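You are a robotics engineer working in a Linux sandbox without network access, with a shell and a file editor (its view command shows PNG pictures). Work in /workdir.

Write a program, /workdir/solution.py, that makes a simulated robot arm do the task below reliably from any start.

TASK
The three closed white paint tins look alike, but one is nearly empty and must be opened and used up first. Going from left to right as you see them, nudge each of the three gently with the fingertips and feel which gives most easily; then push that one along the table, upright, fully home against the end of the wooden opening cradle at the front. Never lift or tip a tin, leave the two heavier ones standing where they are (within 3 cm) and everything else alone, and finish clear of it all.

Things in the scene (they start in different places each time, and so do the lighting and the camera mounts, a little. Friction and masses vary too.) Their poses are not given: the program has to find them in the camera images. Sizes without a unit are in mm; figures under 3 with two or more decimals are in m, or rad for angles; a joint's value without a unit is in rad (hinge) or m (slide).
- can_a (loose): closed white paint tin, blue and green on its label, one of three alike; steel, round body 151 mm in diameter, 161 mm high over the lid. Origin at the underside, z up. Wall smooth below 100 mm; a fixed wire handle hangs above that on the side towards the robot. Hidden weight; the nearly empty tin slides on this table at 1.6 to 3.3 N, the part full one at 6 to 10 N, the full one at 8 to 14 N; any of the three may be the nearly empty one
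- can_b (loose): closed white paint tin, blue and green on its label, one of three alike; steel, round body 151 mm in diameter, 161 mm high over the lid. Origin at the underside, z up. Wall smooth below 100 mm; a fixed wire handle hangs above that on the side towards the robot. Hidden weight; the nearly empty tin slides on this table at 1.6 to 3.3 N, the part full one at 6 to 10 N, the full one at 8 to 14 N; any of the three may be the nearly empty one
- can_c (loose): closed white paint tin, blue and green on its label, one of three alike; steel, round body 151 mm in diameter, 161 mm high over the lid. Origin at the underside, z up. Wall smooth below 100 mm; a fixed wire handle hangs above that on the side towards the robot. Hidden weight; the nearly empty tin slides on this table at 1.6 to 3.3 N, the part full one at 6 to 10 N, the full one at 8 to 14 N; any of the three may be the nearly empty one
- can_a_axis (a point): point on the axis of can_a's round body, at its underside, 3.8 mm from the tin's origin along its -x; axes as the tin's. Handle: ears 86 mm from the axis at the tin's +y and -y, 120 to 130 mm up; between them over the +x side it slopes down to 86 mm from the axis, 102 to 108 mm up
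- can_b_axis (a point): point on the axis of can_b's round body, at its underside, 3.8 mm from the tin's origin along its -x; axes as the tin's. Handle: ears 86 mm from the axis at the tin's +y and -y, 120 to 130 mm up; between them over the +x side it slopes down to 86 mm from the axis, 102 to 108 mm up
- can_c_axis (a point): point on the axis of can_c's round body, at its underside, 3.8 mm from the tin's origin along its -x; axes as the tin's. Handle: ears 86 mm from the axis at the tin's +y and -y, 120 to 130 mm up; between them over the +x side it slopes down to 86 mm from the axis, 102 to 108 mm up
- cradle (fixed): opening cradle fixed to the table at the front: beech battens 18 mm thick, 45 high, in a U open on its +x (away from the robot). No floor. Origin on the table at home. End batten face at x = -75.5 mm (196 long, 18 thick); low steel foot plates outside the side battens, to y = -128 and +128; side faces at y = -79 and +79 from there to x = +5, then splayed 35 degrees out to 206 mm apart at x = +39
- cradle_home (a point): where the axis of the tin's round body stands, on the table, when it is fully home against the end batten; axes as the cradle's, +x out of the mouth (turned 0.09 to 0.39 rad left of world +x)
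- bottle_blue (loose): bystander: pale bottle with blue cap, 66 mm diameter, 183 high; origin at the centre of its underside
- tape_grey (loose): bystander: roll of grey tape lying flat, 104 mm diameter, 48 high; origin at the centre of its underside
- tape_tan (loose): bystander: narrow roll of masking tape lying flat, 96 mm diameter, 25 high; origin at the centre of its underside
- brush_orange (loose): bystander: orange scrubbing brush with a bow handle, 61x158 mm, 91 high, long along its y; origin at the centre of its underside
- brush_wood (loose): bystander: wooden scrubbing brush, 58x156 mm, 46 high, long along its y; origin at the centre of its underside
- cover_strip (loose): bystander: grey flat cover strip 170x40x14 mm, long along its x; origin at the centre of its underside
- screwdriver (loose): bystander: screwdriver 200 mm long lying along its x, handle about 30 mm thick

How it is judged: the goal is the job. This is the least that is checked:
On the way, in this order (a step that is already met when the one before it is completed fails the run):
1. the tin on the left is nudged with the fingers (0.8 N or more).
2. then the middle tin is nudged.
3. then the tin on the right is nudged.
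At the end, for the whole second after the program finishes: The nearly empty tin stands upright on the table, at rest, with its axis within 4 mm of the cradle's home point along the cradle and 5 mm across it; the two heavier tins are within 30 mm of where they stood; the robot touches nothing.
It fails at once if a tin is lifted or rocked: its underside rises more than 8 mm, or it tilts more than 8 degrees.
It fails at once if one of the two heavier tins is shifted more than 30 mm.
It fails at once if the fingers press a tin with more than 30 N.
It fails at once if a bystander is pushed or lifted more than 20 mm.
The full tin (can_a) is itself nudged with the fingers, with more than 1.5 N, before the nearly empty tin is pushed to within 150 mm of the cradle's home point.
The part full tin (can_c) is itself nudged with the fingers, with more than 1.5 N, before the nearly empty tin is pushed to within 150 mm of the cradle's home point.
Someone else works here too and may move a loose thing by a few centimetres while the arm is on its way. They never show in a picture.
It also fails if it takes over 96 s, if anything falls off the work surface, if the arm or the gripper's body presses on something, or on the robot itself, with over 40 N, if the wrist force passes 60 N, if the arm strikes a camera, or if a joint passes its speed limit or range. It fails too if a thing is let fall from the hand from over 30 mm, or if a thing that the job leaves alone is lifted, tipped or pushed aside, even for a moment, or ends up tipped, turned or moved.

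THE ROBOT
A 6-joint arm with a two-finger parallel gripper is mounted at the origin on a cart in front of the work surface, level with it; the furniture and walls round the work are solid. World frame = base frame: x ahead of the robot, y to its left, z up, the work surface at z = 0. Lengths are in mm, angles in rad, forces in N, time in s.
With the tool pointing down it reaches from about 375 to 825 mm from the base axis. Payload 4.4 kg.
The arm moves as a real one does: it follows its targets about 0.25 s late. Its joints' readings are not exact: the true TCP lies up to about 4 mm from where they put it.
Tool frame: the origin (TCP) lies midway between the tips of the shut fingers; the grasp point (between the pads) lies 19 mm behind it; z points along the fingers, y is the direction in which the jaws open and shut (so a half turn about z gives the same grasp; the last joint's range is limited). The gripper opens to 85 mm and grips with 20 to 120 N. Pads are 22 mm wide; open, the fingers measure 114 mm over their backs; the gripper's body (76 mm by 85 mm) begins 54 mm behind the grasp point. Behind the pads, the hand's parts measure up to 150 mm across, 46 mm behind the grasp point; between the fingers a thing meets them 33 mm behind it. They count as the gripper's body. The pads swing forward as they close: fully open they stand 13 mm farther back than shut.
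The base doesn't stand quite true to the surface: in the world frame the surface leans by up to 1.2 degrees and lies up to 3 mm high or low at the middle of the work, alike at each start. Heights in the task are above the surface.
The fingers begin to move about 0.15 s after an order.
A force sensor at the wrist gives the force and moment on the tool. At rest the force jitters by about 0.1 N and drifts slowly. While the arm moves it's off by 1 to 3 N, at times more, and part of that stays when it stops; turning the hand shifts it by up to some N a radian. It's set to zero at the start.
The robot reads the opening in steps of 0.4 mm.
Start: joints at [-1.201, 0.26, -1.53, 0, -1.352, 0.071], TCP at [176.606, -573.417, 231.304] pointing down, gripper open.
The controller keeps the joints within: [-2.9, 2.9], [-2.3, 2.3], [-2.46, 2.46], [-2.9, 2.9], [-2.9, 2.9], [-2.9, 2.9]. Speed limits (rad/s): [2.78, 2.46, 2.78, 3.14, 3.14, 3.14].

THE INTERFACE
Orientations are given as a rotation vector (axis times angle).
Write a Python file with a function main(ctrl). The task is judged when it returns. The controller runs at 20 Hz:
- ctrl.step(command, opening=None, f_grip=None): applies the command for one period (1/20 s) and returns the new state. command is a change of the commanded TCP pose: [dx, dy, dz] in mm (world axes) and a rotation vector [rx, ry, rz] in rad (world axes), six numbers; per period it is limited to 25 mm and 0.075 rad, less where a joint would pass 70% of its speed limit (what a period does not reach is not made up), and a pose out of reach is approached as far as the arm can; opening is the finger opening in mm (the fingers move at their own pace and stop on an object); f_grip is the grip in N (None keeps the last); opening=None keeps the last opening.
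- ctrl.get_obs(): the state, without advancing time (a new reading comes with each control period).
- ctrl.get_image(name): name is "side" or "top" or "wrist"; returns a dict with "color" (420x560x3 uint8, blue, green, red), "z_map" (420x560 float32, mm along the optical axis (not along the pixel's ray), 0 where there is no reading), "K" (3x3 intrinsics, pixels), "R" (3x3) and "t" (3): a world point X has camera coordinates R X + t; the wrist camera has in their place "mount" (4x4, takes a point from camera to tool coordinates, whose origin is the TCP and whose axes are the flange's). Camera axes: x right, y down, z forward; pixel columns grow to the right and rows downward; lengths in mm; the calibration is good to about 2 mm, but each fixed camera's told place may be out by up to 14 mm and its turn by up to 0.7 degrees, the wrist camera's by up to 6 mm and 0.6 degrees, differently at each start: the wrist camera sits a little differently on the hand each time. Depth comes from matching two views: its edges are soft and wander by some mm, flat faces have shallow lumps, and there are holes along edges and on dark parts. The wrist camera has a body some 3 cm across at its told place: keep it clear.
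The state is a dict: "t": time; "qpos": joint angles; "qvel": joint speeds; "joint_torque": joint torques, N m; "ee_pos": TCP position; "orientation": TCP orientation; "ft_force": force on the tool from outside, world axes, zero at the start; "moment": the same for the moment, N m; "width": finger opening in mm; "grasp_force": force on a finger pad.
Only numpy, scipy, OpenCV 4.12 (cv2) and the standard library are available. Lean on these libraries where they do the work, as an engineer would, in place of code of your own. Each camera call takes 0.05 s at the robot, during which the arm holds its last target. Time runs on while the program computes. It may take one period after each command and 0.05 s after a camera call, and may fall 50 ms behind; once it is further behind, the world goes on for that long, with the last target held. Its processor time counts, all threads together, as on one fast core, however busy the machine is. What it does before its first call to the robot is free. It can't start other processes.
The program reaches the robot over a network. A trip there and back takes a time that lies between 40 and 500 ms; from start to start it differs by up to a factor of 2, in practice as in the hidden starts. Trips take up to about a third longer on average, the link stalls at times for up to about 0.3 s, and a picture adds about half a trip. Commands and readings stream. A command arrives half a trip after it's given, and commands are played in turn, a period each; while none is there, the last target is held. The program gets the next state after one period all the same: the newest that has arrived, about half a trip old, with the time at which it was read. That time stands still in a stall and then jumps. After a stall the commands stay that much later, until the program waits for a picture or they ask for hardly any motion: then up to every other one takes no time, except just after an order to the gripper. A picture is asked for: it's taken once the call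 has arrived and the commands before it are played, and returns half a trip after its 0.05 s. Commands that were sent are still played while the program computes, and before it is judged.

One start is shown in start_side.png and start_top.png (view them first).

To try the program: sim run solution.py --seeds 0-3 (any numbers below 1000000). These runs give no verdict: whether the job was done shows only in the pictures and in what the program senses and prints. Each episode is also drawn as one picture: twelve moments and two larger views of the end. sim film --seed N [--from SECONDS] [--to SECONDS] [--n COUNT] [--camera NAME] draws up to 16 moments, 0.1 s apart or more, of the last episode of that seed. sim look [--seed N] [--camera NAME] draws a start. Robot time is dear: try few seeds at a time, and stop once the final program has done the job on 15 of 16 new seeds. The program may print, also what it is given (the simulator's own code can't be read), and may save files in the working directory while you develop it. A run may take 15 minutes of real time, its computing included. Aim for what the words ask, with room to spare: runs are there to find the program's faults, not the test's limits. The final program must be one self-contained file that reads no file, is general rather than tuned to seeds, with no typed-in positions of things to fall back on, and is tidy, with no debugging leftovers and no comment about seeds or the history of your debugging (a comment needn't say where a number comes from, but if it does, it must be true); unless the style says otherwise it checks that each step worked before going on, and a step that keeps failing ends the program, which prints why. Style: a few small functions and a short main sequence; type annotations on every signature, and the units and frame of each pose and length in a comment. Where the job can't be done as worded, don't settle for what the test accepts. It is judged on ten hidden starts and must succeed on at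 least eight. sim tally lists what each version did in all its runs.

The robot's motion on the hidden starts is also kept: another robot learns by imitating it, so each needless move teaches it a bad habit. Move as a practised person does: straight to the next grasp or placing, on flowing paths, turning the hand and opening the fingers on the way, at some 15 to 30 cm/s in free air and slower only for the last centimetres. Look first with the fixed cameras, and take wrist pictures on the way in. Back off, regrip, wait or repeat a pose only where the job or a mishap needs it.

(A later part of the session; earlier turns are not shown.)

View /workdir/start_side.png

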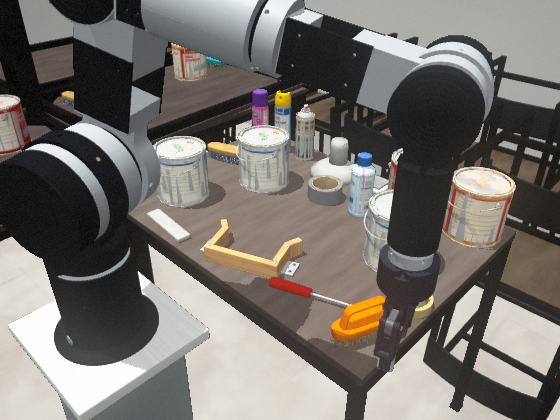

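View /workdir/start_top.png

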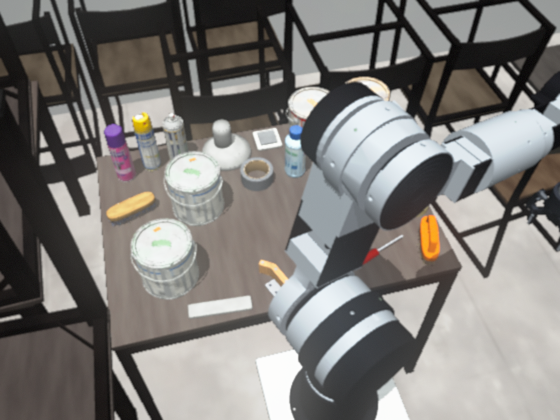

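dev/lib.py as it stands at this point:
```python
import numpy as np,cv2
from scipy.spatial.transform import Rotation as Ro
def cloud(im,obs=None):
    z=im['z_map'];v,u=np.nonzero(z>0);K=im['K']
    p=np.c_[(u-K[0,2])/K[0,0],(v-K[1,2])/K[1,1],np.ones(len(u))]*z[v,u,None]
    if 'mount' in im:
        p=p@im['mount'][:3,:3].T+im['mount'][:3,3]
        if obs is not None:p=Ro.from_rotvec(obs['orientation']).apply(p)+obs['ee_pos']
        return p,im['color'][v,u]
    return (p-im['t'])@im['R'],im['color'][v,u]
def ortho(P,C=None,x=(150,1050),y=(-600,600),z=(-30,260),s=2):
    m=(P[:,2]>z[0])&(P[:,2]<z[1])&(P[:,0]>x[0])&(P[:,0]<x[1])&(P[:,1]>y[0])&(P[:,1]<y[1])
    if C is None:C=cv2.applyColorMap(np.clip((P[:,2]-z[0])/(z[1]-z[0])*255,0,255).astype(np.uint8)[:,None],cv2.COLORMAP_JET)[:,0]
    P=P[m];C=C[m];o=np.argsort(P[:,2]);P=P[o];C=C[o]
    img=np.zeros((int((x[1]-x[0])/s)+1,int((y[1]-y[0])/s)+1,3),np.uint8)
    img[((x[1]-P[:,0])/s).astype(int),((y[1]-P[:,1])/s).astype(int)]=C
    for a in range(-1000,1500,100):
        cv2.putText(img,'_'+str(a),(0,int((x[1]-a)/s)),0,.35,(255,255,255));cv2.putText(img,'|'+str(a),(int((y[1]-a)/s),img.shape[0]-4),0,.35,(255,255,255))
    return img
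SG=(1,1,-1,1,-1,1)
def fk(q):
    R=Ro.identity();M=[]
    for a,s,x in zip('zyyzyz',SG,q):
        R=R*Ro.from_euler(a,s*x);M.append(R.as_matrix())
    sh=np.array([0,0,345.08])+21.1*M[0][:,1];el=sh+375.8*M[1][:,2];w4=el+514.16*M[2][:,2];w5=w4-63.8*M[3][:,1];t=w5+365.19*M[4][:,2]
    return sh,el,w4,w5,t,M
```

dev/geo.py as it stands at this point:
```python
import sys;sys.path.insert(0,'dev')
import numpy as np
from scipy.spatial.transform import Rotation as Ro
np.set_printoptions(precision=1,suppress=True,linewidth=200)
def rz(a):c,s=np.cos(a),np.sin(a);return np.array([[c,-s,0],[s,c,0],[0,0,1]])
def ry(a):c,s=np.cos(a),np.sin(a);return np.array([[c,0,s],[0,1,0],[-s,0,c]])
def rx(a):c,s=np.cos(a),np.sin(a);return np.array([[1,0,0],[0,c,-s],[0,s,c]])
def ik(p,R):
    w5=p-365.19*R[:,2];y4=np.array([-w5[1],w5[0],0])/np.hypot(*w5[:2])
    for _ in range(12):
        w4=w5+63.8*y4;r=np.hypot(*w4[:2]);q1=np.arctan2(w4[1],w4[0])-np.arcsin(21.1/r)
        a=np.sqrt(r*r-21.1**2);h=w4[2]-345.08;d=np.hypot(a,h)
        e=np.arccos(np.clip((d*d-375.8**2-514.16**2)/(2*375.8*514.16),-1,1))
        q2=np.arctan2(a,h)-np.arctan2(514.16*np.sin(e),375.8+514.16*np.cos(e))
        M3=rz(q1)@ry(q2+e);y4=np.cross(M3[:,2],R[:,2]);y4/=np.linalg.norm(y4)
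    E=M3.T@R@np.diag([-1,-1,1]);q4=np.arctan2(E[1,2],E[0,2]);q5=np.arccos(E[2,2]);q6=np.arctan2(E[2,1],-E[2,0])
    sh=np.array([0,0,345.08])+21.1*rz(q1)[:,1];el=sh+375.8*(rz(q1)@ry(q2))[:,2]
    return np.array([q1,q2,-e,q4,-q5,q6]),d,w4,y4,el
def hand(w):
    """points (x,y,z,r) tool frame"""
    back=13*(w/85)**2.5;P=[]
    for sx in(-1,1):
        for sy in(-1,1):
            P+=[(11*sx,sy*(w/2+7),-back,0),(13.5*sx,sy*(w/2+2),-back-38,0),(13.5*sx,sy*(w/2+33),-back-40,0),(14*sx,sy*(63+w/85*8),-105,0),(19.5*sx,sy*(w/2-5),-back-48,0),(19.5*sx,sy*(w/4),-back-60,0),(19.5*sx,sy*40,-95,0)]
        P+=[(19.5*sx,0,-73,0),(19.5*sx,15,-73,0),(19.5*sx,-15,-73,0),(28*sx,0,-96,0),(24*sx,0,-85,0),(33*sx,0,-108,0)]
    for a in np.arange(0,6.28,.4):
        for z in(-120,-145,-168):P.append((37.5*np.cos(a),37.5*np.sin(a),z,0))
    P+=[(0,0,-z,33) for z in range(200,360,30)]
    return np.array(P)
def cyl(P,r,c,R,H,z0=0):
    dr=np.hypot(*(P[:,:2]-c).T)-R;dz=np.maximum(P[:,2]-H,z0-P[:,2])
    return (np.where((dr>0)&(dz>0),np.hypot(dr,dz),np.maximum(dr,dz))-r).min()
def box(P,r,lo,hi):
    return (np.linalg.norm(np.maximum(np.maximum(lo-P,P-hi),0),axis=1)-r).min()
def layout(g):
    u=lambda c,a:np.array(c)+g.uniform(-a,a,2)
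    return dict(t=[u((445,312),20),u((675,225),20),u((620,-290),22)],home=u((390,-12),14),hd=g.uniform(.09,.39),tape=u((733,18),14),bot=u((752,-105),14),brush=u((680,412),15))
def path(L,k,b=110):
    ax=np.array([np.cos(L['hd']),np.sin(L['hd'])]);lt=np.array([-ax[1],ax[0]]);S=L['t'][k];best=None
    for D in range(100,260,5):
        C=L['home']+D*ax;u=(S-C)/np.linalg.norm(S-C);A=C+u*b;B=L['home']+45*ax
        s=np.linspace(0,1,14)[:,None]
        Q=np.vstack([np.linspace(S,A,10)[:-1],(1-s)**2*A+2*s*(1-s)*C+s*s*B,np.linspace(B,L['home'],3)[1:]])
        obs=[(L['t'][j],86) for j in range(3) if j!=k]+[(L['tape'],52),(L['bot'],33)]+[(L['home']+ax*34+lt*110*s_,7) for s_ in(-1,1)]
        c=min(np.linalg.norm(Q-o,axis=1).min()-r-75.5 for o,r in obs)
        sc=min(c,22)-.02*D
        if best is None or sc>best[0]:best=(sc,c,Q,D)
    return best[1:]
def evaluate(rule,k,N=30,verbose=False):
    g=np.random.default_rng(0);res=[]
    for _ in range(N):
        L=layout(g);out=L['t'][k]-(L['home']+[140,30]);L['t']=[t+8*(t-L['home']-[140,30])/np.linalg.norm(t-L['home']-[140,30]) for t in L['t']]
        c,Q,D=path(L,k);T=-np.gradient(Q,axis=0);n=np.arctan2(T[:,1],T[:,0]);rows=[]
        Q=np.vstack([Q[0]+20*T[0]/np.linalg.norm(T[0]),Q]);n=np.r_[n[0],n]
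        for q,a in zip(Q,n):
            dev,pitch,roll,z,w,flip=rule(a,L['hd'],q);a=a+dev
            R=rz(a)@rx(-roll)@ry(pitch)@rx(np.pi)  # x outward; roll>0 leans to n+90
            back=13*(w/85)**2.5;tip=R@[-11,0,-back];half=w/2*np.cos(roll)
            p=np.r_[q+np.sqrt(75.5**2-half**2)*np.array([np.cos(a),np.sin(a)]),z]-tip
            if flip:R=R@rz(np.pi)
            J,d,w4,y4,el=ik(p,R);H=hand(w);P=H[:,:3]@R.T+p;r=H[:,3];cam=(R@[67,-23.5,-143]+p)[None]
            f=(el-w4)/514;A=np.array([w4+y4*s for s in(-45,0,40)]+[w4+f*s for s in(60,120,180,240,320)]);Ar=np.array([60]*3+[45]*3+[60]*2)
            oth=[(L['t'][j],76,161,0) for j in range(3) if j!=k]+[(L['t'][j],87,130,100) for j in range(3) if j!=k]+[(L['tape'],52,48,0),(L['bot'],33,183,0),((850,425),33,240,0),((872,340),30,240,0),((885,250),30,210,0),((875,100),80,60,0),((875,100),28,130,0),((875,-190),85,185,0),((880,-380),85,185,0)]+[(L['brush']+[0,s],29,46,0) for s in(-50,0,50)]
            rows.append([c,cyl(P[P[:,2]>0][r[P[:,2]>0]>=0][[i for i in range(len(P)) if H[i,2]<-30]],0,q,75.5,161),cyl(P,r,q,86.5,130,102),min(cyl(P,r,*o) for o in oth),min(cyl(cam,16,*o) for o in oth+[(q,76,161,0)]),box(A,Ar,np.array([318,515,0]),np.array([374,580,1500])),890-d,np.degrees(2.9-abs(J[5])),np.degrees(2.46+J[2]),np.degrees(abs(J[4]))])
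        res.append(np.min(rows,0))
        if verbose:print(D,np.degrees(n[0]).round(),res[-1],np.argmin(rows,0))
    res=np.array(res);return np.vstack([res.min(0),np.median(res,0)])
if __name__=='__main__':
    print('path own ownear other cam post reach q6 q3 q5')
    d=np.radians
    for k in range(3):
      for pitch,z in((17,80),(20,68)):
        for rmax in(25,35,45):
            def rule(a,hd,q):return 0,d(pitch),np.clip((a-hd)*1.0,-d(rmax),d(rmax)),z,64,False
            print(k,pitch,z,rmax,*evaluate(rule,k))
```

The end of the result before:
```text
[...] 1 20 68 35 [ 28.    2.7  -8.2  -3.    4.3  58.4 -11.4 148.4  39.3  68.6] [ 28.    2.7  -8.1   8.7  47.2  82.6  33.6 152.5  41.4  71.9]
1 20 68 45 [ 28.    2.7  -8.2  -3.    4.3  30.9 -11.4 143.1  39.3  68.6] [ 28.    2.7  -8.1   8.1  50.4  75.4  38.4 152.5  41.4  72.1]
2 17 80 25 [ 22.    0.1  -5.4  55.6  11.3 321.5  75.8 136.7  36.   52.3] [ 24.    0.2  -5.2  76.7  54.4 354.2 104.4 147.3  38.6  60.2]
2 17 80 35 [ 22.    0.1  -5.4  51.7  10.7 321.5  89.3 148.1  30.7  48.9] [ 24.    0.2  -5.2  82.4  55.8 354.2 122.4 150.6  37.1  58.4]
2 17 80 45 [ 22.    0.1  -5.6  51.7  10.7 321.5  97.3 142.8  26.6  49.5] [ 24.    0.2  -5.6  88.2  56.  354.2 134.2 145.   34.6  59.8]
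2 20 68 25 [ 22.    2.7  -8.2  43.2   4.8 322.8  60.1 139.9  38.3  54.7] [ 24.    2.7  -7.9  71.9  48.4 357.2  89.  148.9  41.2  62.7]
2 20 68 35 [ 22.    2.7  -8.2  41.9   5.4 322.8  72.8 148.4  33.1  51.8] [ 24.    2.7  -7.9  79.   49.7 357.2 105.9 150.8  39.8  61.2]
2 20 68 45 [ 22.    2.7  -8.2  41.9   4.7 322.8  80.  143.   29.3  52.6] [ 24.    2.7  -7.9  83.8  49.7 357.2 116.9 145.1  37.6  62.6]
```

```bash
cd /workdir; cat > dev/geo2.py <<'E'
from geo import *
d=np.radians
for home in([390,-25],[390,0]):
 for pitch in(20,30):
  for roll in(-30,-15,0,15,30):
    row=[]
    for n in(5,15,25,35):
        a=d(n);R=rz(a)@rx(-d(roll))@ry(d(pitch))@rx(np.pi)@rz(np.pi);p=np.r_[np.array(home)+78*np.array([np.cos(a),np.sin(a)]),50]
        row.append(np.degrees(ik(p,R)[0][5])%360)
    print(home,pitch,roll,np.array(row))
print(np.degrees(ik(np.array([560,0,80.]),rz(.2)@ry(.55)@rx(np.pi))[0])*np.pi/180*100)
E
cd dev; python3 geo2.py
```

```text
[390, -25] 20 -30 [150.  145.4 140.7 135.8]
[390, -25] 20 -15 [163.2 157.8 152.5 147.1]
[390, -25] 20 0 [178.7 173.1 167.6 162.1]
[390, -25] 20 15 [194.9 190.  185.1 180.4]
[390, -25] 20 30 [210.1 206.5 203.1 200. ]
[390, -25] 30 -30 [152.4 147.9 143.2 138.5]
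[390, -25] 30 -15 [164.8 159.9 155.  150.1]
[390, -25] 30 0 [178.8 173.9 169.  164.4]
[390, -25] 30 15 [193.3 188.9 184.7 180.8]
[390, -25] 30 30 [207.2 203.8 200.8 198.1]
[390, 0] 20 -30 [151.6 147.1 142.4 137.6]
[390, 0] 20 -15 [165.1 159.8 154.4 149.1]
[390, 0] 20 0 [180.7 175.1 169.6 164.1]
[390, 0] 20 15 [196.8 191.8 186.9 182.1]
[390, 0] 20 30 [211.5 207.8 204.4 201.2]
[390, 0] 30 -30 [154.  149.5 144.9 140.2]
[390, 0] 30 -15 [166.6 161.7 156.8 151.9]
[390, 0] 30 0 [180.6 175.7 170.8 166.1]
[390, 0] 30 15 [195.  190.5 186.3 182.2]
[390, 0] 30 30 [208.6 205.1 201.9 199.1]
[  10.8   82.7 -116.6   -4.9 -169.6   -8.5]
```

```bash
cd /workdir/dev; python3 - <<'E'
import re
s=open('geo.py').read()
s=s.replace("def path(L,k,b=110):","def path(L,k,b=110,pref=-.02):").replace("sc=min(c,22)-.02*D","sc=min(c,22)+pref*D").replace("def evaluate(rule,k,N=30,verbose=False):","def evaluate(rule,k,N=30,verbose=False,pref=-.02,b=110):").replace("path(L,k);T","path(L,k,b,pref);T")
s=s.replace("rule(a,L['hd'],q)","rule(a-L['hd'],*(rz(-L['hd'])[:2,:2]@(q-L['home'])))")
open('geo.py','w').write(s)
E
cat > geo3.py <<'E'
from geo import *
d=np.radians
print('path own ownear other cam post reach q6 q3 q5')
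for rmax in(35,42):
  for pitch,z in((17,85),(20,70)):
    print('L out',rmax,pitch,z,*evaluate(lambda a,x,y:(0,d(pitch),d(rmax)*np.clip(y/280,-1,1),z,60,False),0))
for rmax in(35,42):
  for pitch,z in((20,70),):
    print('L in inward',rmax,pitch,z,*evaluate(lambda a,x,y:(0,d(pitch),d(np.interp(y,[0,60,280],[-22,0,rmax])),z,60,True),0))
for rmax in(25,35):
  for dev in(0,-10):
    print('L in outward',rmax,dev,*evaluate(lambda a,x,y:(d(dev)*np.clip(y/200,0,1),d(20),d(np.interp(y,[0,60,280],[-20,0,-rmax])),70,60,True),0))
    print('L in const',rmax,dev,*evaluate(lambda a,x,y:(d(dev)*np.clip(y/200,0,1),d(20),d(np.interp(y,[0,60,280],[-20,-20,-rmax])),70,60,True),0))
for pref in(-.02,.02):
  for dev in(0,10):
   for pitch,z in((17,85),(20,70)):
    print('M out',pref,dev,pitch,*evaluate(lambda a,x,y:(d(dev)*np.clip(y/150,0,1),d(pitch),d(42)*np.clip(y/280,-1,1),z,60,False),1,pref=pref))
for pitch,z in((17,85),(20,70)):
    print('R out',pitch,*evaluate(lambda a,x,y:(0,d(pitch),d(42)*np.clip(y/280,-1,1),z,60,False),2))
    print('R in',pitch,*evaluate(lambda a,x,y:(0,d(pitch),d(np.interp(y,[-280,0],[0,25])),z,60,True),2))
E
python3 geo3.py
```

```text
path own ownear other cam post reach q6 q3 q5
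L out 35 17 85 [ 17.6   0.8  -4.2   5.9  15.5  19.1 211.2 108.7   5.8  38.3] [ 23.3   0.8  -4.2  31.5  21.9  84.7 253.4 121.1  15.1  45.5]
L out 35 20 70 [ 17.6   3.3  -7.4   3.5  -5.7   7.9 197.  115.    7.6  40. ] [ 23.3   3.3  -7.4  29.1   2.4  79.4 239.7 125.5  16.8  47.3]
L out 42 17 85 [ 17.6   0.8  -7.8   6.5  15.2  44.8 211.8 111.9   1.   35.3] [ 23.3   0.8  -7.8  32.2  21.8 114.1 253.7 124.   10.8  43.1]
L out 42 20 70 [ 17.6   3.3  -7.4   4.3  -6.   31.8 197.6 117.9   3.   37.2] [ 23.3   3.3  -7.4  30.5   2.3 104.3 239.8 128.3  12.8  45. ]
L in inward 35 20 70 [ 17.6   3.3  -7.4  -8.7  29.2   1.4 142.9 -13.7   7.8  41. ] [ 23.3   3.3  -7.3  16.2  29.2  74.4 178.6 -12.   18.1  48.2]
L in inward 42 20 70 [ 17.6   3.3  -7.4  -8.7  29.2  22.8 142.9 -13.6   3.4  38.6] [ 23.3   3.3  -7.3  16.2  29.2  90.4 178.6 -11.7  14.1  46.3]
L in outward 25 0 [ 17.6   3.3  -7.4  -8.4  29.1 -45.   73.5   5.   34.9  63.1] [ 23.3   3.3  -7.3  16.6  29.1 -20.2 118.1   9.5  38.3  66.8]
L in const 25 0 [ 17.6   3.3  -6.3 -23.5  29.1 -45.   73.5   5.   45.7  80.7] [ 23.3   3.3  -6.3  -3.7  29.1 -20.2 118.1   9.5  48.9  83.1]
L in outward 25 -10 [ 17.6   3.3  -7.4  -9.9  29.1 -32.4  62.9   5.   37.6  65. ] [ 23.3   3.3  -7.3  15.7  29.1   9.3 101.2   9.5  40.4  68.1]
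L in const 25 -10 [ 17.6   3.3  -6.3 -23.6  29.  -32.4  62.9   5.   45.7  81.5] [ 23.3   3.3  -6.3  -4.2  29.1   9.3 101.2   9.5  48.9  83.2]
L in outward 35 0 [ 17.6   3.3  -7.4  -8.4  29.1 -45.   32.7   5.   36.2  64.5] [23.3  3.3 -7.3 16.6 29.1 -7.5 72.8  9.5 39.  67.3]
L in const 35 0 [ 17.6   3.3  -6.3 -23.5  27.9 -45.   32.7   5.   45.7  81.5] [23.3  3.3 -6.3 -4.  29.1 -7.5 72.8  9.5 48.9 83.2]
L in outward 35 -10 [ 17.6   3.3  -7.4  -9.9  29.1 -19.1  26.5   5.   38.   66. ] [23.3  3.3 -7.3 15.7 29.1 21.9 60.   9.5 41.  68.5]
L in const 35 -10 [ 17.6   3.3  -6.3 -23.7  21.7 -19.1  26.5   5.   45.7  81.5] [23.3  3.3 -6.3 -5.4 29.1 21.9 60.   9.5 48.9 83.2]
M out -0.02 0 17 [ 28.    0.8  -4.2  14.6   5.6  66.7  -0.6 145.2  37.1  73.2] [ 28.    0.8  -3.9  32.2  46.4 104.3  45.7 149.3  39.   74.5]
M out -0.02 0 20 [ 28.    3.3  -7.4  -0.8  -0.4  66.5 -17.4 146.2  39.6  75.5] [ 28.    3.3  -7.3  18.2  41.1 104.   26.8 150.1  41.6  76.1]
M out -0.02 10 17 [ 28.    0.8  -4.2  13.6  31.1  61.1  39.1 143.8  37.1  69.9] [ 28.    0.8  -3.9  20.8  78.6  91.3  85.4 147.9  39.   74.2]
M out -0.02 10 20 [ 28.    3.3  -7.4  -1.8  25.7  53.9  20.9 145.   39.6  72.6] [ 28.    3.3  -7.3  13.4  74.4  85.9  67.7 148.8  41.6  75.7]
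M out 0.02 0 17 [ 22.1   0.8  -4.4  13.9  39.8  37.4  42.3 134.8  37.1  63.1] [ 23.1   0.8  -3.8  19.5  94.7  78.3 108.9 143.9  39.   72.2]
M out 0.02 0 20 [ 22.1   3.3  -7.4  -2.1  34.   42.7  24.1 136.5  39.6  66. ] [ 23.1   3.3  -7.3   7.8  83.2  73.9  92.4 144.8  41.6  74.6]
M out 0.02 10 17 [ 22.1   0.8  -4.4  12.4  74.2   9.6  81.7 130.3  37.1  55.6] [ 23.1   0.8  -3.8  19.   98.   57.2 136.3 140.4  39.   66.4]
M out 0.02 10 20 [ 22.1   3.3  -7.4  -3.5  69.1   5.9  65.1 132.5  39.6  58.1] [ 23.1   3.3  -7.3   5.8  85.   58.3 121.4 141.8  41.6  69.1]
R out 17 [ 22.    0.8  -7.8  45.4   6.7 321.6  95.  123.9  37.1  55.9] [ 24.    0.8  -7.8  73.9  41.5 354.4 131.  134.1  39.   63.7]
R in 17 [ 22.    0.8  -3.9  14.4  52.  186.6  16.3   3.2  31.4  71.7] [ 24.    0.8  -3.8  38.7  52.  216.4  35.9   7.4  35.6  74.8]
R out 20 [ 22.    3.3  -7.4  42.2  -1.5 323.   78.  126.8  39.6  58.3] [ 24.    3.3  -7.4  71.2  35.2 357.6 113.8 136.1  41.6  65.9]
R in 20 [ 22.    3.3  -7.4  10.4  37.4 188.8   4.1   3.2  34.2  73.2] [ 24.    3.3  -7.3  35.8  37.4 220.7  23.5   7.2  38.5  76.4]
```

```bash
cd /workdir; cat > solution.py <<'E'
"""Nudge three paint tins from left to right, then push the lightest home into the cradle.

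Lengths are in mm, angles in rad, forces in N, times in s. Positions are in the world frame,
except that z is the height above the table, unless a comment names another frame.
"""
from dataclasses import dataclass
from typing import Any, Optional

import cv2
import numpy as np
from scipy.interpolate import BSpline
from scipy.ndimage import median_filter
from scipy.optimize import least_squares
from scipy.spatial import cKDTree
from scipy.spatial.transform import Rotation

Array = np.ndarray
# A pose is [x, y, z, yaw, pitch, roll] of the TCP (mm, rad; world axes, z above the table).
# At zero angles the fingers point down and the camera is on the +x side. Pitch leans the hand
# towards the camera's side, roll towards the side a quarter turn left of that.

PERIOD = 0.05                                   # s
FREE_SPEED, PUSH_SPEED, NUDGE_SPEED = 250.0, 90.0, 18.0   # mm/s
ACCELERATION = 600.0                            # mm/s^2
TRAVEL = np.array([1, 1, 1, 230, 230, 230])     # mm of travel that a unit of each pose term counts for
TRIES = 3

TIN_RADIUS, HANDLE_RADIUS, TIN_HEIGHT = 75.5, 86.0, 161.0   # mm
BATTEN_HEIGHT = 45.0                            # mm
# Centre line of the cradle's battens (mm, cradle frame).
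BATTENS = np.array([[33.8, 110.4], [2.2, 88], [-84.5, 88], [-84.5, -88], [2.2, -88], [33.8, -110.4]])
GATE = 60.0                                     # mm out from home: the tin is lined up by here

PAD_HALF_WIDTH = 11.0                           # mm along tool x
NUDGE_HEIGHT, NUDGE_PITCH = 55.0, -0.52         # mm, rad: only the fingertips reach the wall
PUSH_HEIGHT, PUSH_PITCH = 83.0, 0.31            # mm, rad: the camera passes over the other tins
PUSH_OPENING, PUSH_TIP_BACK = 62.0, 5.0         # mm: the opening, and the tips' set-back from the TCP
OVER_TINS = 220.0                               # mm: TCP height for crossing a tin
# Balls round the camera, knuckles, fingers and body: x, y, z, radius (mm, tool frame).
HAND = np.array([[67, -23.5, -143, 18], [0, 55, -100, 18], [0, -55, -100, 18], [0, 52, -55, 16],
                 [0, -52, -55, 16], [0, 37, -15, 14], [0, -37, -15, 14], [0, 0, -140, 42]])
SHOULDER = np.array([0, 0, 345.0])              # mm, world
WRIST_BACK, WRIST_REACH = 365.0, 870.0          # mm: TCP to wrist, and shoulder to wrist at most


class Failure(Exception):
    """A step did not work; the message says why."""


def heading(angle: Any) -> Array:
    """Unit vector(s) in the table's plane at `angle` (rad) from world +x."""
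    return np.stack([np.cos(angle), np.sin(angle)], -1)


def bearing(vector: Array) -> Any:
    """Angle (rad) of the vector(s) from world +x."""
    return np.arctan2(vector[..., 1], vector[..., 0])


def attitude(pose: Array) -> Rotation:
    """Tool-to-world rotation of the pose(s)."""
    angles = pose[..., [3, 5, 4]] * [1, -1, 1]
    return Rotation.from_euler("ZXY", angles) * Rotation.from_euler("x", np.pi)


def rounded(corners: Array, count: int) -> Array:
    """`count` points along the polyline `corners` with its corners rounded off."""
    degree = min(2, len(corners) - 1)
    knots = np.pad(np.linspace(0, 1, len(corners) - degree + 1), degree, "edge")
    return BSpline(knots, corners, degree)(np.linspace(0, 1, count))


@dataclass
class Cradle:
    home: Array     # xy of the home point (mm, world)
    yaw: float      # direction out of the mouth (rad, world)

    @property
    def axes(self) -> Array:
        """Rows: the cradle's x and y axes in the world."""
        return heading(self.yaw + np.array([0, np.pi / 2]))

    def local(self, xy: Array) -> Array:
        """World xy to cradle xy (mm)."""
        return (xy - self.home) @ self.axes.T

    def world(self, xy: Any) -> Array:
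        """Cradle xy to world xy (mm)."""
        return self.home + np.asarray(xy) @ self.axes


# ---------------------------------------------------------------- seeing

def camera_points(image: dict) -> Array:
    """The depth picture, thinned and without its smeared edges, as points (mm, camera frame)."""
    depth, kernel = image["z_map"], np.ones((3, 3), np.uint8)
    sound = (depth > 0) & (cv2.morphologyEx(depth, cv2.MORPH_GRADIENT, kernel) < 0.05 * depth)
    row, col = 2 * np.array(np.nonzero(sound[::2, ::2]))
    return np.c_[col, row, np.ones(len(row))] @ np.linalg.inv(image["K"]).T * depth[row, col, None]


def tool_points(image: dict) -> Array:
    """A wrist picture as points (mm, tool frame)."""
    return camera_points(image) @ image["mount"][:3, :3].T + image["mount"][:3, 3]


def side_points(ctrl: Any) -> Array:
    """A new side picture as points (mm, world frame as the camera is told it)."""
    image = ctrl.get_image("side")
    return (camera_points(image) - image["t"]) @ image["R"]


def mount_error(image: dict) -> Array:
    """How far off (mm, tool frame) the wrist camera sees things, judged by the wide-open pads."""
    points = tool_points(image)
    pads = points[(points[:, 2] > -42) & (points[:, 2] < -26) & (abs(points[:, 1]) < 56)]
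    halves = [pads[pads[:, 1] * side > 30] for side in (1, -1)]
    if min(map(len, halves)) < 20:
        raise Failure("the wrist camera does not show the finger pads")
    front = np.mean([np.percentile(half[:, 0], 90) for half in halves])
    inner = [np.median(half[half[:, 0] < front - 4, 1]) for half in halves]
    return np.array([front - PAD_HALF_WIDTH, np.mean(inner), 0])


def in_reach(points: Array) -> Array:
    """Those of the points (mm, world) that lie ahead of the robot, in or near its reach."""
    return points[(points[:, 0] > 250) & (np.hypot(points[:, 0], points[:, 1]) < 1000)]


def fit_table(points: Array) -> Array:
    """Coefficients of the table's plane z = a x + b y + c (mm, world)."""
    points = in_reach(points)[::5]
    terms, plane = np.c_[points[:, :2], np.ones(len(points))], np.zeros(3)
    for band in (30, 15, 8, 4):
        near = abs(points[:, 2] - terms @ plane) < band
        plane = np.linalg.lstsq(terms[near], points[near, 2], rcond=None)[0]
    return plane


def levelled(points: Array, table: Array) -> Array:
    """World points (mm) with z changed to the height above the table."""
    return np.c_[points[:, :2], points[:, 2] - points[:, :2] @ table[:2] - table[2]]


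def match_outline(xy: Array, outline: Array, cell: float = 4.0) -> tuple[Array, Array]:
    """Lay `outline` (mm, about its origin) over the points `xy` (mm, world) at each place of a grid.

    Returns the places (mm, world) and the share of the outline that meets points at each.
    """
    low = xy.min(0) - 100
    size = ((xy.max(0) + 100 - low) / cell).astype(int) + 1
    seen = np.zeros(size, np.float32)
    seen[tuple(((xy - low) / cell).astype(int).T)] = 1
    half = int(abs(outline).max() / cell) + 1
    stamp = np.zeros((2 * half + 1, 2 * half + 1), np.float32)
    stamp[tuple((np.round(outline / cell).astype(int) + half).T)] = 1
    share = cv2.filter2D(seen, -1, stamp / stamp.sum(), borderType=cv2.BORDER_CONSTANT)
    return low + (np.indices(size).reshape(2, -1).T + 0.5) * cell, share.ravel()


def find_cradle(points: Array) -> Cradle:
    """Fit the battens' centre line to the points (mm, levelled) at the height of their tops."""
    points = in_reach(points)
    tops = points[abs(points[:, 2] - BATTEN_HEIGHT) < 6, :2]
    line = np.vstack([np.linspace(a, b, int(np.linalg.norm(b - a))) for a, b in zip(BATTENS, BATTENS[1:])])
    best, start = 0.0, None
    for yaw in np.arange(0.0, 0.5, 0.07):
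        places, share = match_outline(tops, Cradle(np.zeros(2), yaw).world(line), cell=6.0)
        if share.max() > best:
            best, start = share.max(), np.r_[places[share.argmax()], yaw]
    if best < 0.55:
        raise Failure("the cradle is not to be seen")
    tree = cKDTree(line)
    tops = tops[tree.query(Cradle(start[:2], start[2]).local(tops), distance_upper_bound=20)[0] < 20]
    fit = least_squares(lambda p: tree.query(Cradle(p[:2], p[2]).local(tops))[0], start,
                        x_scale=[1, 1, 0.01], diff_step=1e-3, max_nfev=12).x
    return Cradle(fit[:2], fit[2])


def find_tin(points: Array, guess: Array, within: float = 60.0) -> Array:
    """The axis (xy, mm, world) of the tin standing `within` mm of `guess`, from its wall."""
    near = np.linalg.norm(points[:, :2] - guess, axis=1) < TIN_RADIUS + within
    wall = points[near & (points[:, 2] > 15) & (points[:, 2] < 150), :2]
    if len(wall) > 50:
        places, share = match_outline(wall, TIN_RADIUS * heading(np.linspace(0, 2 * np.pi, 200)))
        share[np.linalg.norm(places - guess, axis=1) > within] = 0
        start = places[share.argmax()]
        wall = wall[abs(np.linalg.norm(wall - start, axis=1) - TIN_RADIUS) < 8]
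        if share.max() > 0.12:
            return least_squares(lambda c: np.linalg.norm(wall - c, axis=1) - TIN_RADIUS, start,
                                 loss="cauchy", f_scale=1.5).x
    raise Failure(f"no tin is to be seen near {guess.round()}")


def find_tins(points: Array) -> list[Array]:
    """The axes (xy, mm, world), left to right, of the three tins that stand within the arm's reach."""
    points = in_reach(points)
    disc = np.mgrid[-76:77:3, -76:77:3].reshape(2, -1).T
    lids = points[abs(points[:, 2] - TIN_HEIGHT + 3) < 9, :2]
    places, share = match_outline(lids, disc[np.linalg.norm(disc, axis=1) < TIN_RADIUS], cell=10.0)
    share[np.linalg.norm(places, axis=1) > 825] = 0
    tins = []
    while share.max() > 0.5:
        tins.append(find_tin(points, places[share.argmax()], within=25))
        share[np.linalg.norm(places - tins[-1], axis=1) < 2 * TIN_RADIUS] = 0
    if len(tins) != 3:
        raise Failure(f"{len(tins)} tins are to be seen within reach instead of 3")
    return sorted(tins, key=bearing, reverse=True)
E
cat > dev/p1.py <<'E'
import sys;sys.path[:0]=['.','dev']
from solution import *
import pickle,glob,time
np.set_printoptions(precision=1,suppress=True,linewidth=200)
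D=[pickle.load(open(f,'rb')) for f in sorted(glob.glob('dev/cap_*.pkl'))]
class C:
    def __init__(s,d):s.d=d
    def get_image(s,n):return s.d[n]
def tr(f,*a):
    t=time.process_time()
    try:r=f(*a)
    except Failure as e:r=str(e)
    return r,round(time.process_time()-t,3)
for d in D:
    P=side_points(C(d));T=fit_table(P);print(mount_error(d['wrist']),T*[1000,1000,1],tr(find_cradle,levelled(P,T)),tr(find_tins,levelled(P,T)))
for f in('ex1','ex2'):
  I=pickle.load(open(f'dev/{f}.pkl','rb'))[1]
  P=side_points(C(I[1]));T=fit_table(P);tins=find_tins(levelled(P,T));print(f,tins,find_cradle(levelled(P,T)))
  for d in I:
    o=d['obs'];P=tool_points(d['wrist']);P=P[P[:,2]>15];P=Rotation.from_rotvec(o['orientation']).apply(P)+o['ee_pos']
    if len(in_reach(P))<1000:continue
    T=fit_table(P);P=levelled(P,T);print(T*[1000,1000,1],T@[500,0,1],tr(find_cradle,P),[tr(find_tin,P,t) for t in tins])
E
python3 dev/p1.py
```

```text
[-0.3 -4.5  0. ] [  6.6 -18.1 -12.6] (Cradle(home=array([418. , -17.3]), yaw=np.float64(0.1701492578081122)), 0.175) ('2 tins are to be seen within reach instead of 3', 0.038)
[-3.2 -3.7  0. ] [ -2.  -11.4  -8.6] ('the cradle is not to be seen', 0.153) ('1 tins are to be seen within reach instead of 3', 0.023)
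[-5.   0.6  0. ] [11.3 -1.8  4.1] (Cradle(home=array([417.2, -29.8]), yaw=np.float64(0.3911574143714521)), 0.166) ('2 tins are to be seen within reach instead of 3', 0.036)
[-4.1 -2.8  0. ] [ -6.6  -1.3 -14.9] ('the cradle is not to be seen', 0.157) ('2 tins are to be seen within reach instead of 3', 0.033)
[ 3.4 -3.4  0. ] [ 3.5 -3.2  7.6] (Cradle(home=array([391. , -27.5]), yaw=np.float64(0.2812627389185358)), 0.164) ('2 tins are to be seen within reach instead of 3', 0.035)
[0.6 0.2 0. ] [-6.4 -2.8 -2. ] ('the cradle is not to be seen', 0.151) ('2 tins are to be seen within reach instead of 3', 0.036)
Traceback (most recent call last):
  File "/workdir/dev/p1.py", line 18, in <module>
    P=side_points(C(I[1]));T=fit_table(P);tins=find_tins(levelled(P,T));print(f,tins,find_cradle(levelled(P,T)))
                                               ~~~~~~~~~^^^^^^^^^^^^^^^
  File "/workdir/solution.py", line 207, in find_tins
    raise Failure(f"{len(tins)} tins are to be seen within reach instead of 3")
solution.Failure: 2 tins are to be seen within reach instead of 3
```

```bash
cd /workdir; python3 - <<'E'
s=open('solution.py').read()
a=s.index('def mount_error');b=s.index('def in_reach')
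s=s[:a]+'''def mount_error(image: dict, opening: float) -> Array:
    """How far off (mm, tool frame) the wrist camera sees things, judged by the open +y pad."""
    points = tool_points(image)
    pad = points[(abs(points[:, 2] + 35) < 8) & (abs(points[:, 1] - opening / 2) < 12) & (abs(points[:, 0]) < 22)]
    if len(pad) < 50:
        raise Failure("the wrist camera does not show the finger pad")
    edge = np.percentile(pad[:, 0], 92)
    face = np.median(pad[pad[:, 0] < edge - 4, 1])
    return np.array([edge - PAD_HALF_WIDTH, face - opening / 2, 0])


'''+s[b:]
s=s.replace('def camera_points(image: dict)','def camera_points(image: dict, stride: int)').replace('"""The depth picture, thinned and without its smeared edges, as points','"""Every `stride`-th depth pixel, smeared edges left out, as points').replace("2 * np.array(np.nonzero(sound[::2, ::2]))","stride * np.array(np.nonzero(sound[::stride, ::stride]))").replace('camera_points(image) @','camera_points(image, 2) @').replace('camera_points(image) -','camera_points(image, 1) -')
open('solution.py','w').write(s)
E
sed -i "s/mount_error(d\['wrist'\])/mount_error(d['wrist'],85.27)/" dev/p1.py
cat > dev/p2.py <<'E'
import sys;sys.path[:0]=['.','dev']
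from solution import *
import lib,pickle,glob
D=[pickle.load(open(f,'rb')) for f in sorted(glob.glob('dev/cap_*.pkl'))][:4]+[pickle.load(open(f'dev/{f}.pkl','rb'))[1][1] for f in('ex1','ex2')]
class C:
    def __init__(s,d):s.d=d
    def get_image(s,n):return s.d[n]
o=[]
for d in D:
    P=side_points(C(d));P=levelled(P,fit_table(P));o.append(lib.ortho(P[P[:,2]>8],None,(250,1000),(-500,500),(0,190),1.6))
cv2.imwrite('dev/c.png',np.vstack([np.hstack(o[:3]),np.hstack(o[3:])]))
E
python3 dev/p2.py; python3 dev/p1.py
```

View /workdir/dev/c.png

```text
[-0.1  0.3  0. ] [  6.8 -18.4 -12.8] (Cradle(home=array([417.7, -16.7]), yaw=np.float64(0.17942741466442508)), 0.423) ('2 tins are to be seen within reach instead of 3', 0.06)
[-3.  -3.7  0. ] [ -2.9 -12.   -8.3] (Cradle(home=array([420.3, -40.1]), yaw=np.float64(0.2555192381447191)), 0.42) ('2 tins are to be seen within reach instead of 3', 0.051)
[-5.   0.8  0. ] [11.8 -1.9  3.9] (Cradle(home=array([417.2, -30.2]), yaw=np.float64(0.3812524670482184)), 0.433) ('2 tins are to be seen within reach instead of 3', 0.053)
[-4.1  2.5  0. ] [ -5.9  -2.  -15.2] (Cradle(home=array([396.6, -11.1]), yaw=np.float64(0.3685177306059054)), 0.424) ('2 tins are to be seen within reach instead of 3', 0.052)
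[3.3 1.4 0. ] [ 4.4 -3.5  7. ] (Cradle(home=array([391.8, -27.4]), yaw=np.float64(0.276213238531814)), 0.428) ('2 tins are to be seen within reach instead of 3', 0.05)
[1.  0.3 0. ] [-5.8 -3.1 -2.3] (Cradle(home=array([405.3,  -2.4]), yaw=np.float64(0.39183976759481604)), 0.421) ('2 tins are to be seen within reach instead of 3', 0.053)
ex1 [array([446.9, 322.4]), array([685.5, 246.1]), array([ 624.5, -281.8])] Cradle(home=array([397.1, -10.3]), yaw=np.float64(0.36609428282449286))
[ 2.9  1.4 -2.4] -0.913074561020228 ('the cradle is not to be seen', 0.075) [('no tin is to be seen near [447. 322.]', 0.001), ('no tin is to be seen near [685. 246.]', 0.001), ('no tin is to be seen near [ 624. -282.]', 0.001)]
[-3.2  1.5 -1.4] -3.022886573766705 (Cradle(home=array([398.4,  -9. ]), yaw=np.float64(0.34616392328661055)), 0.106) [(array([442.6, 313.7]), 0.013), (array([681.9, 239.1]), 0.013), (array([ 618.7, -284.5]), 0.014)]
[-7.2 -6.2 -0.2] -3.8456271795430594 ('the cradle is not to be seen', 0.076) [(array([446.7, 307.4]), 0.014), (array([686.6, 232.9]), 0.016), ('no tin is to be seen near [ 624. -282.]', 0.001)]
[-7.2 -2.  -1.8] -5.358601984356816 ('the cradle is not to be seen', 0.076) [(array([442.3, 309.1]), 0.016), (array([682. , 234.5]), 0.014), ('no tin is to be seen near [ 624. -282.]', 0.001)]
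[-4.7 -3.3  3.2] 0.8985957448592456 ('the cradle is not to be seen', 0.084) [(array([446.5, 312.7]), 0.015), (array([685.8, 238.6]), 0.013), (array([ 623.8, -288.2]), 0.012)]
[-5.3 -2.4  2.3] -0.3932232303295051 (Cradle(home=array([401.3, -10.6]), yaw=np.float64(0.3427233953944868)), 0.098) [(array([445.4, 311.7]), 0.016), ('no tin is to be seen near [685. 246.]', 0.001), (array([ 619.4, -287.5]), 0.012)]
[-4.9 -2.7  2.4] -0.07803225315491868 ('the cradle is not to be seen', 0.056) [('no tin is to be seen near [447. 322.]', 0.001), ('no tin is to be seen near [685. 246.]', 0.001), ('no tin is to be seen near [ 624. -282.]', 0.001)]
Traceback (most recent call last):
  File "/workdir/dev/p1.py", line 18, in <module>
    P=side_points(C(I[1]));T=fit_table(P);tins=find_tins(levelled(P,T));print(f,tins,find_cradle(levelled(P,T)))
                                               ~~~~~~~~~^^^^^^^^^^^^^^^
  File "/workdir/solution.py", line 206, in find_tins
    raise Failure(f"{len(tins)} tins are to be seen within reach instead of 3")
solution.Failure: 2 tins are to be seen within reach instead of 3
```

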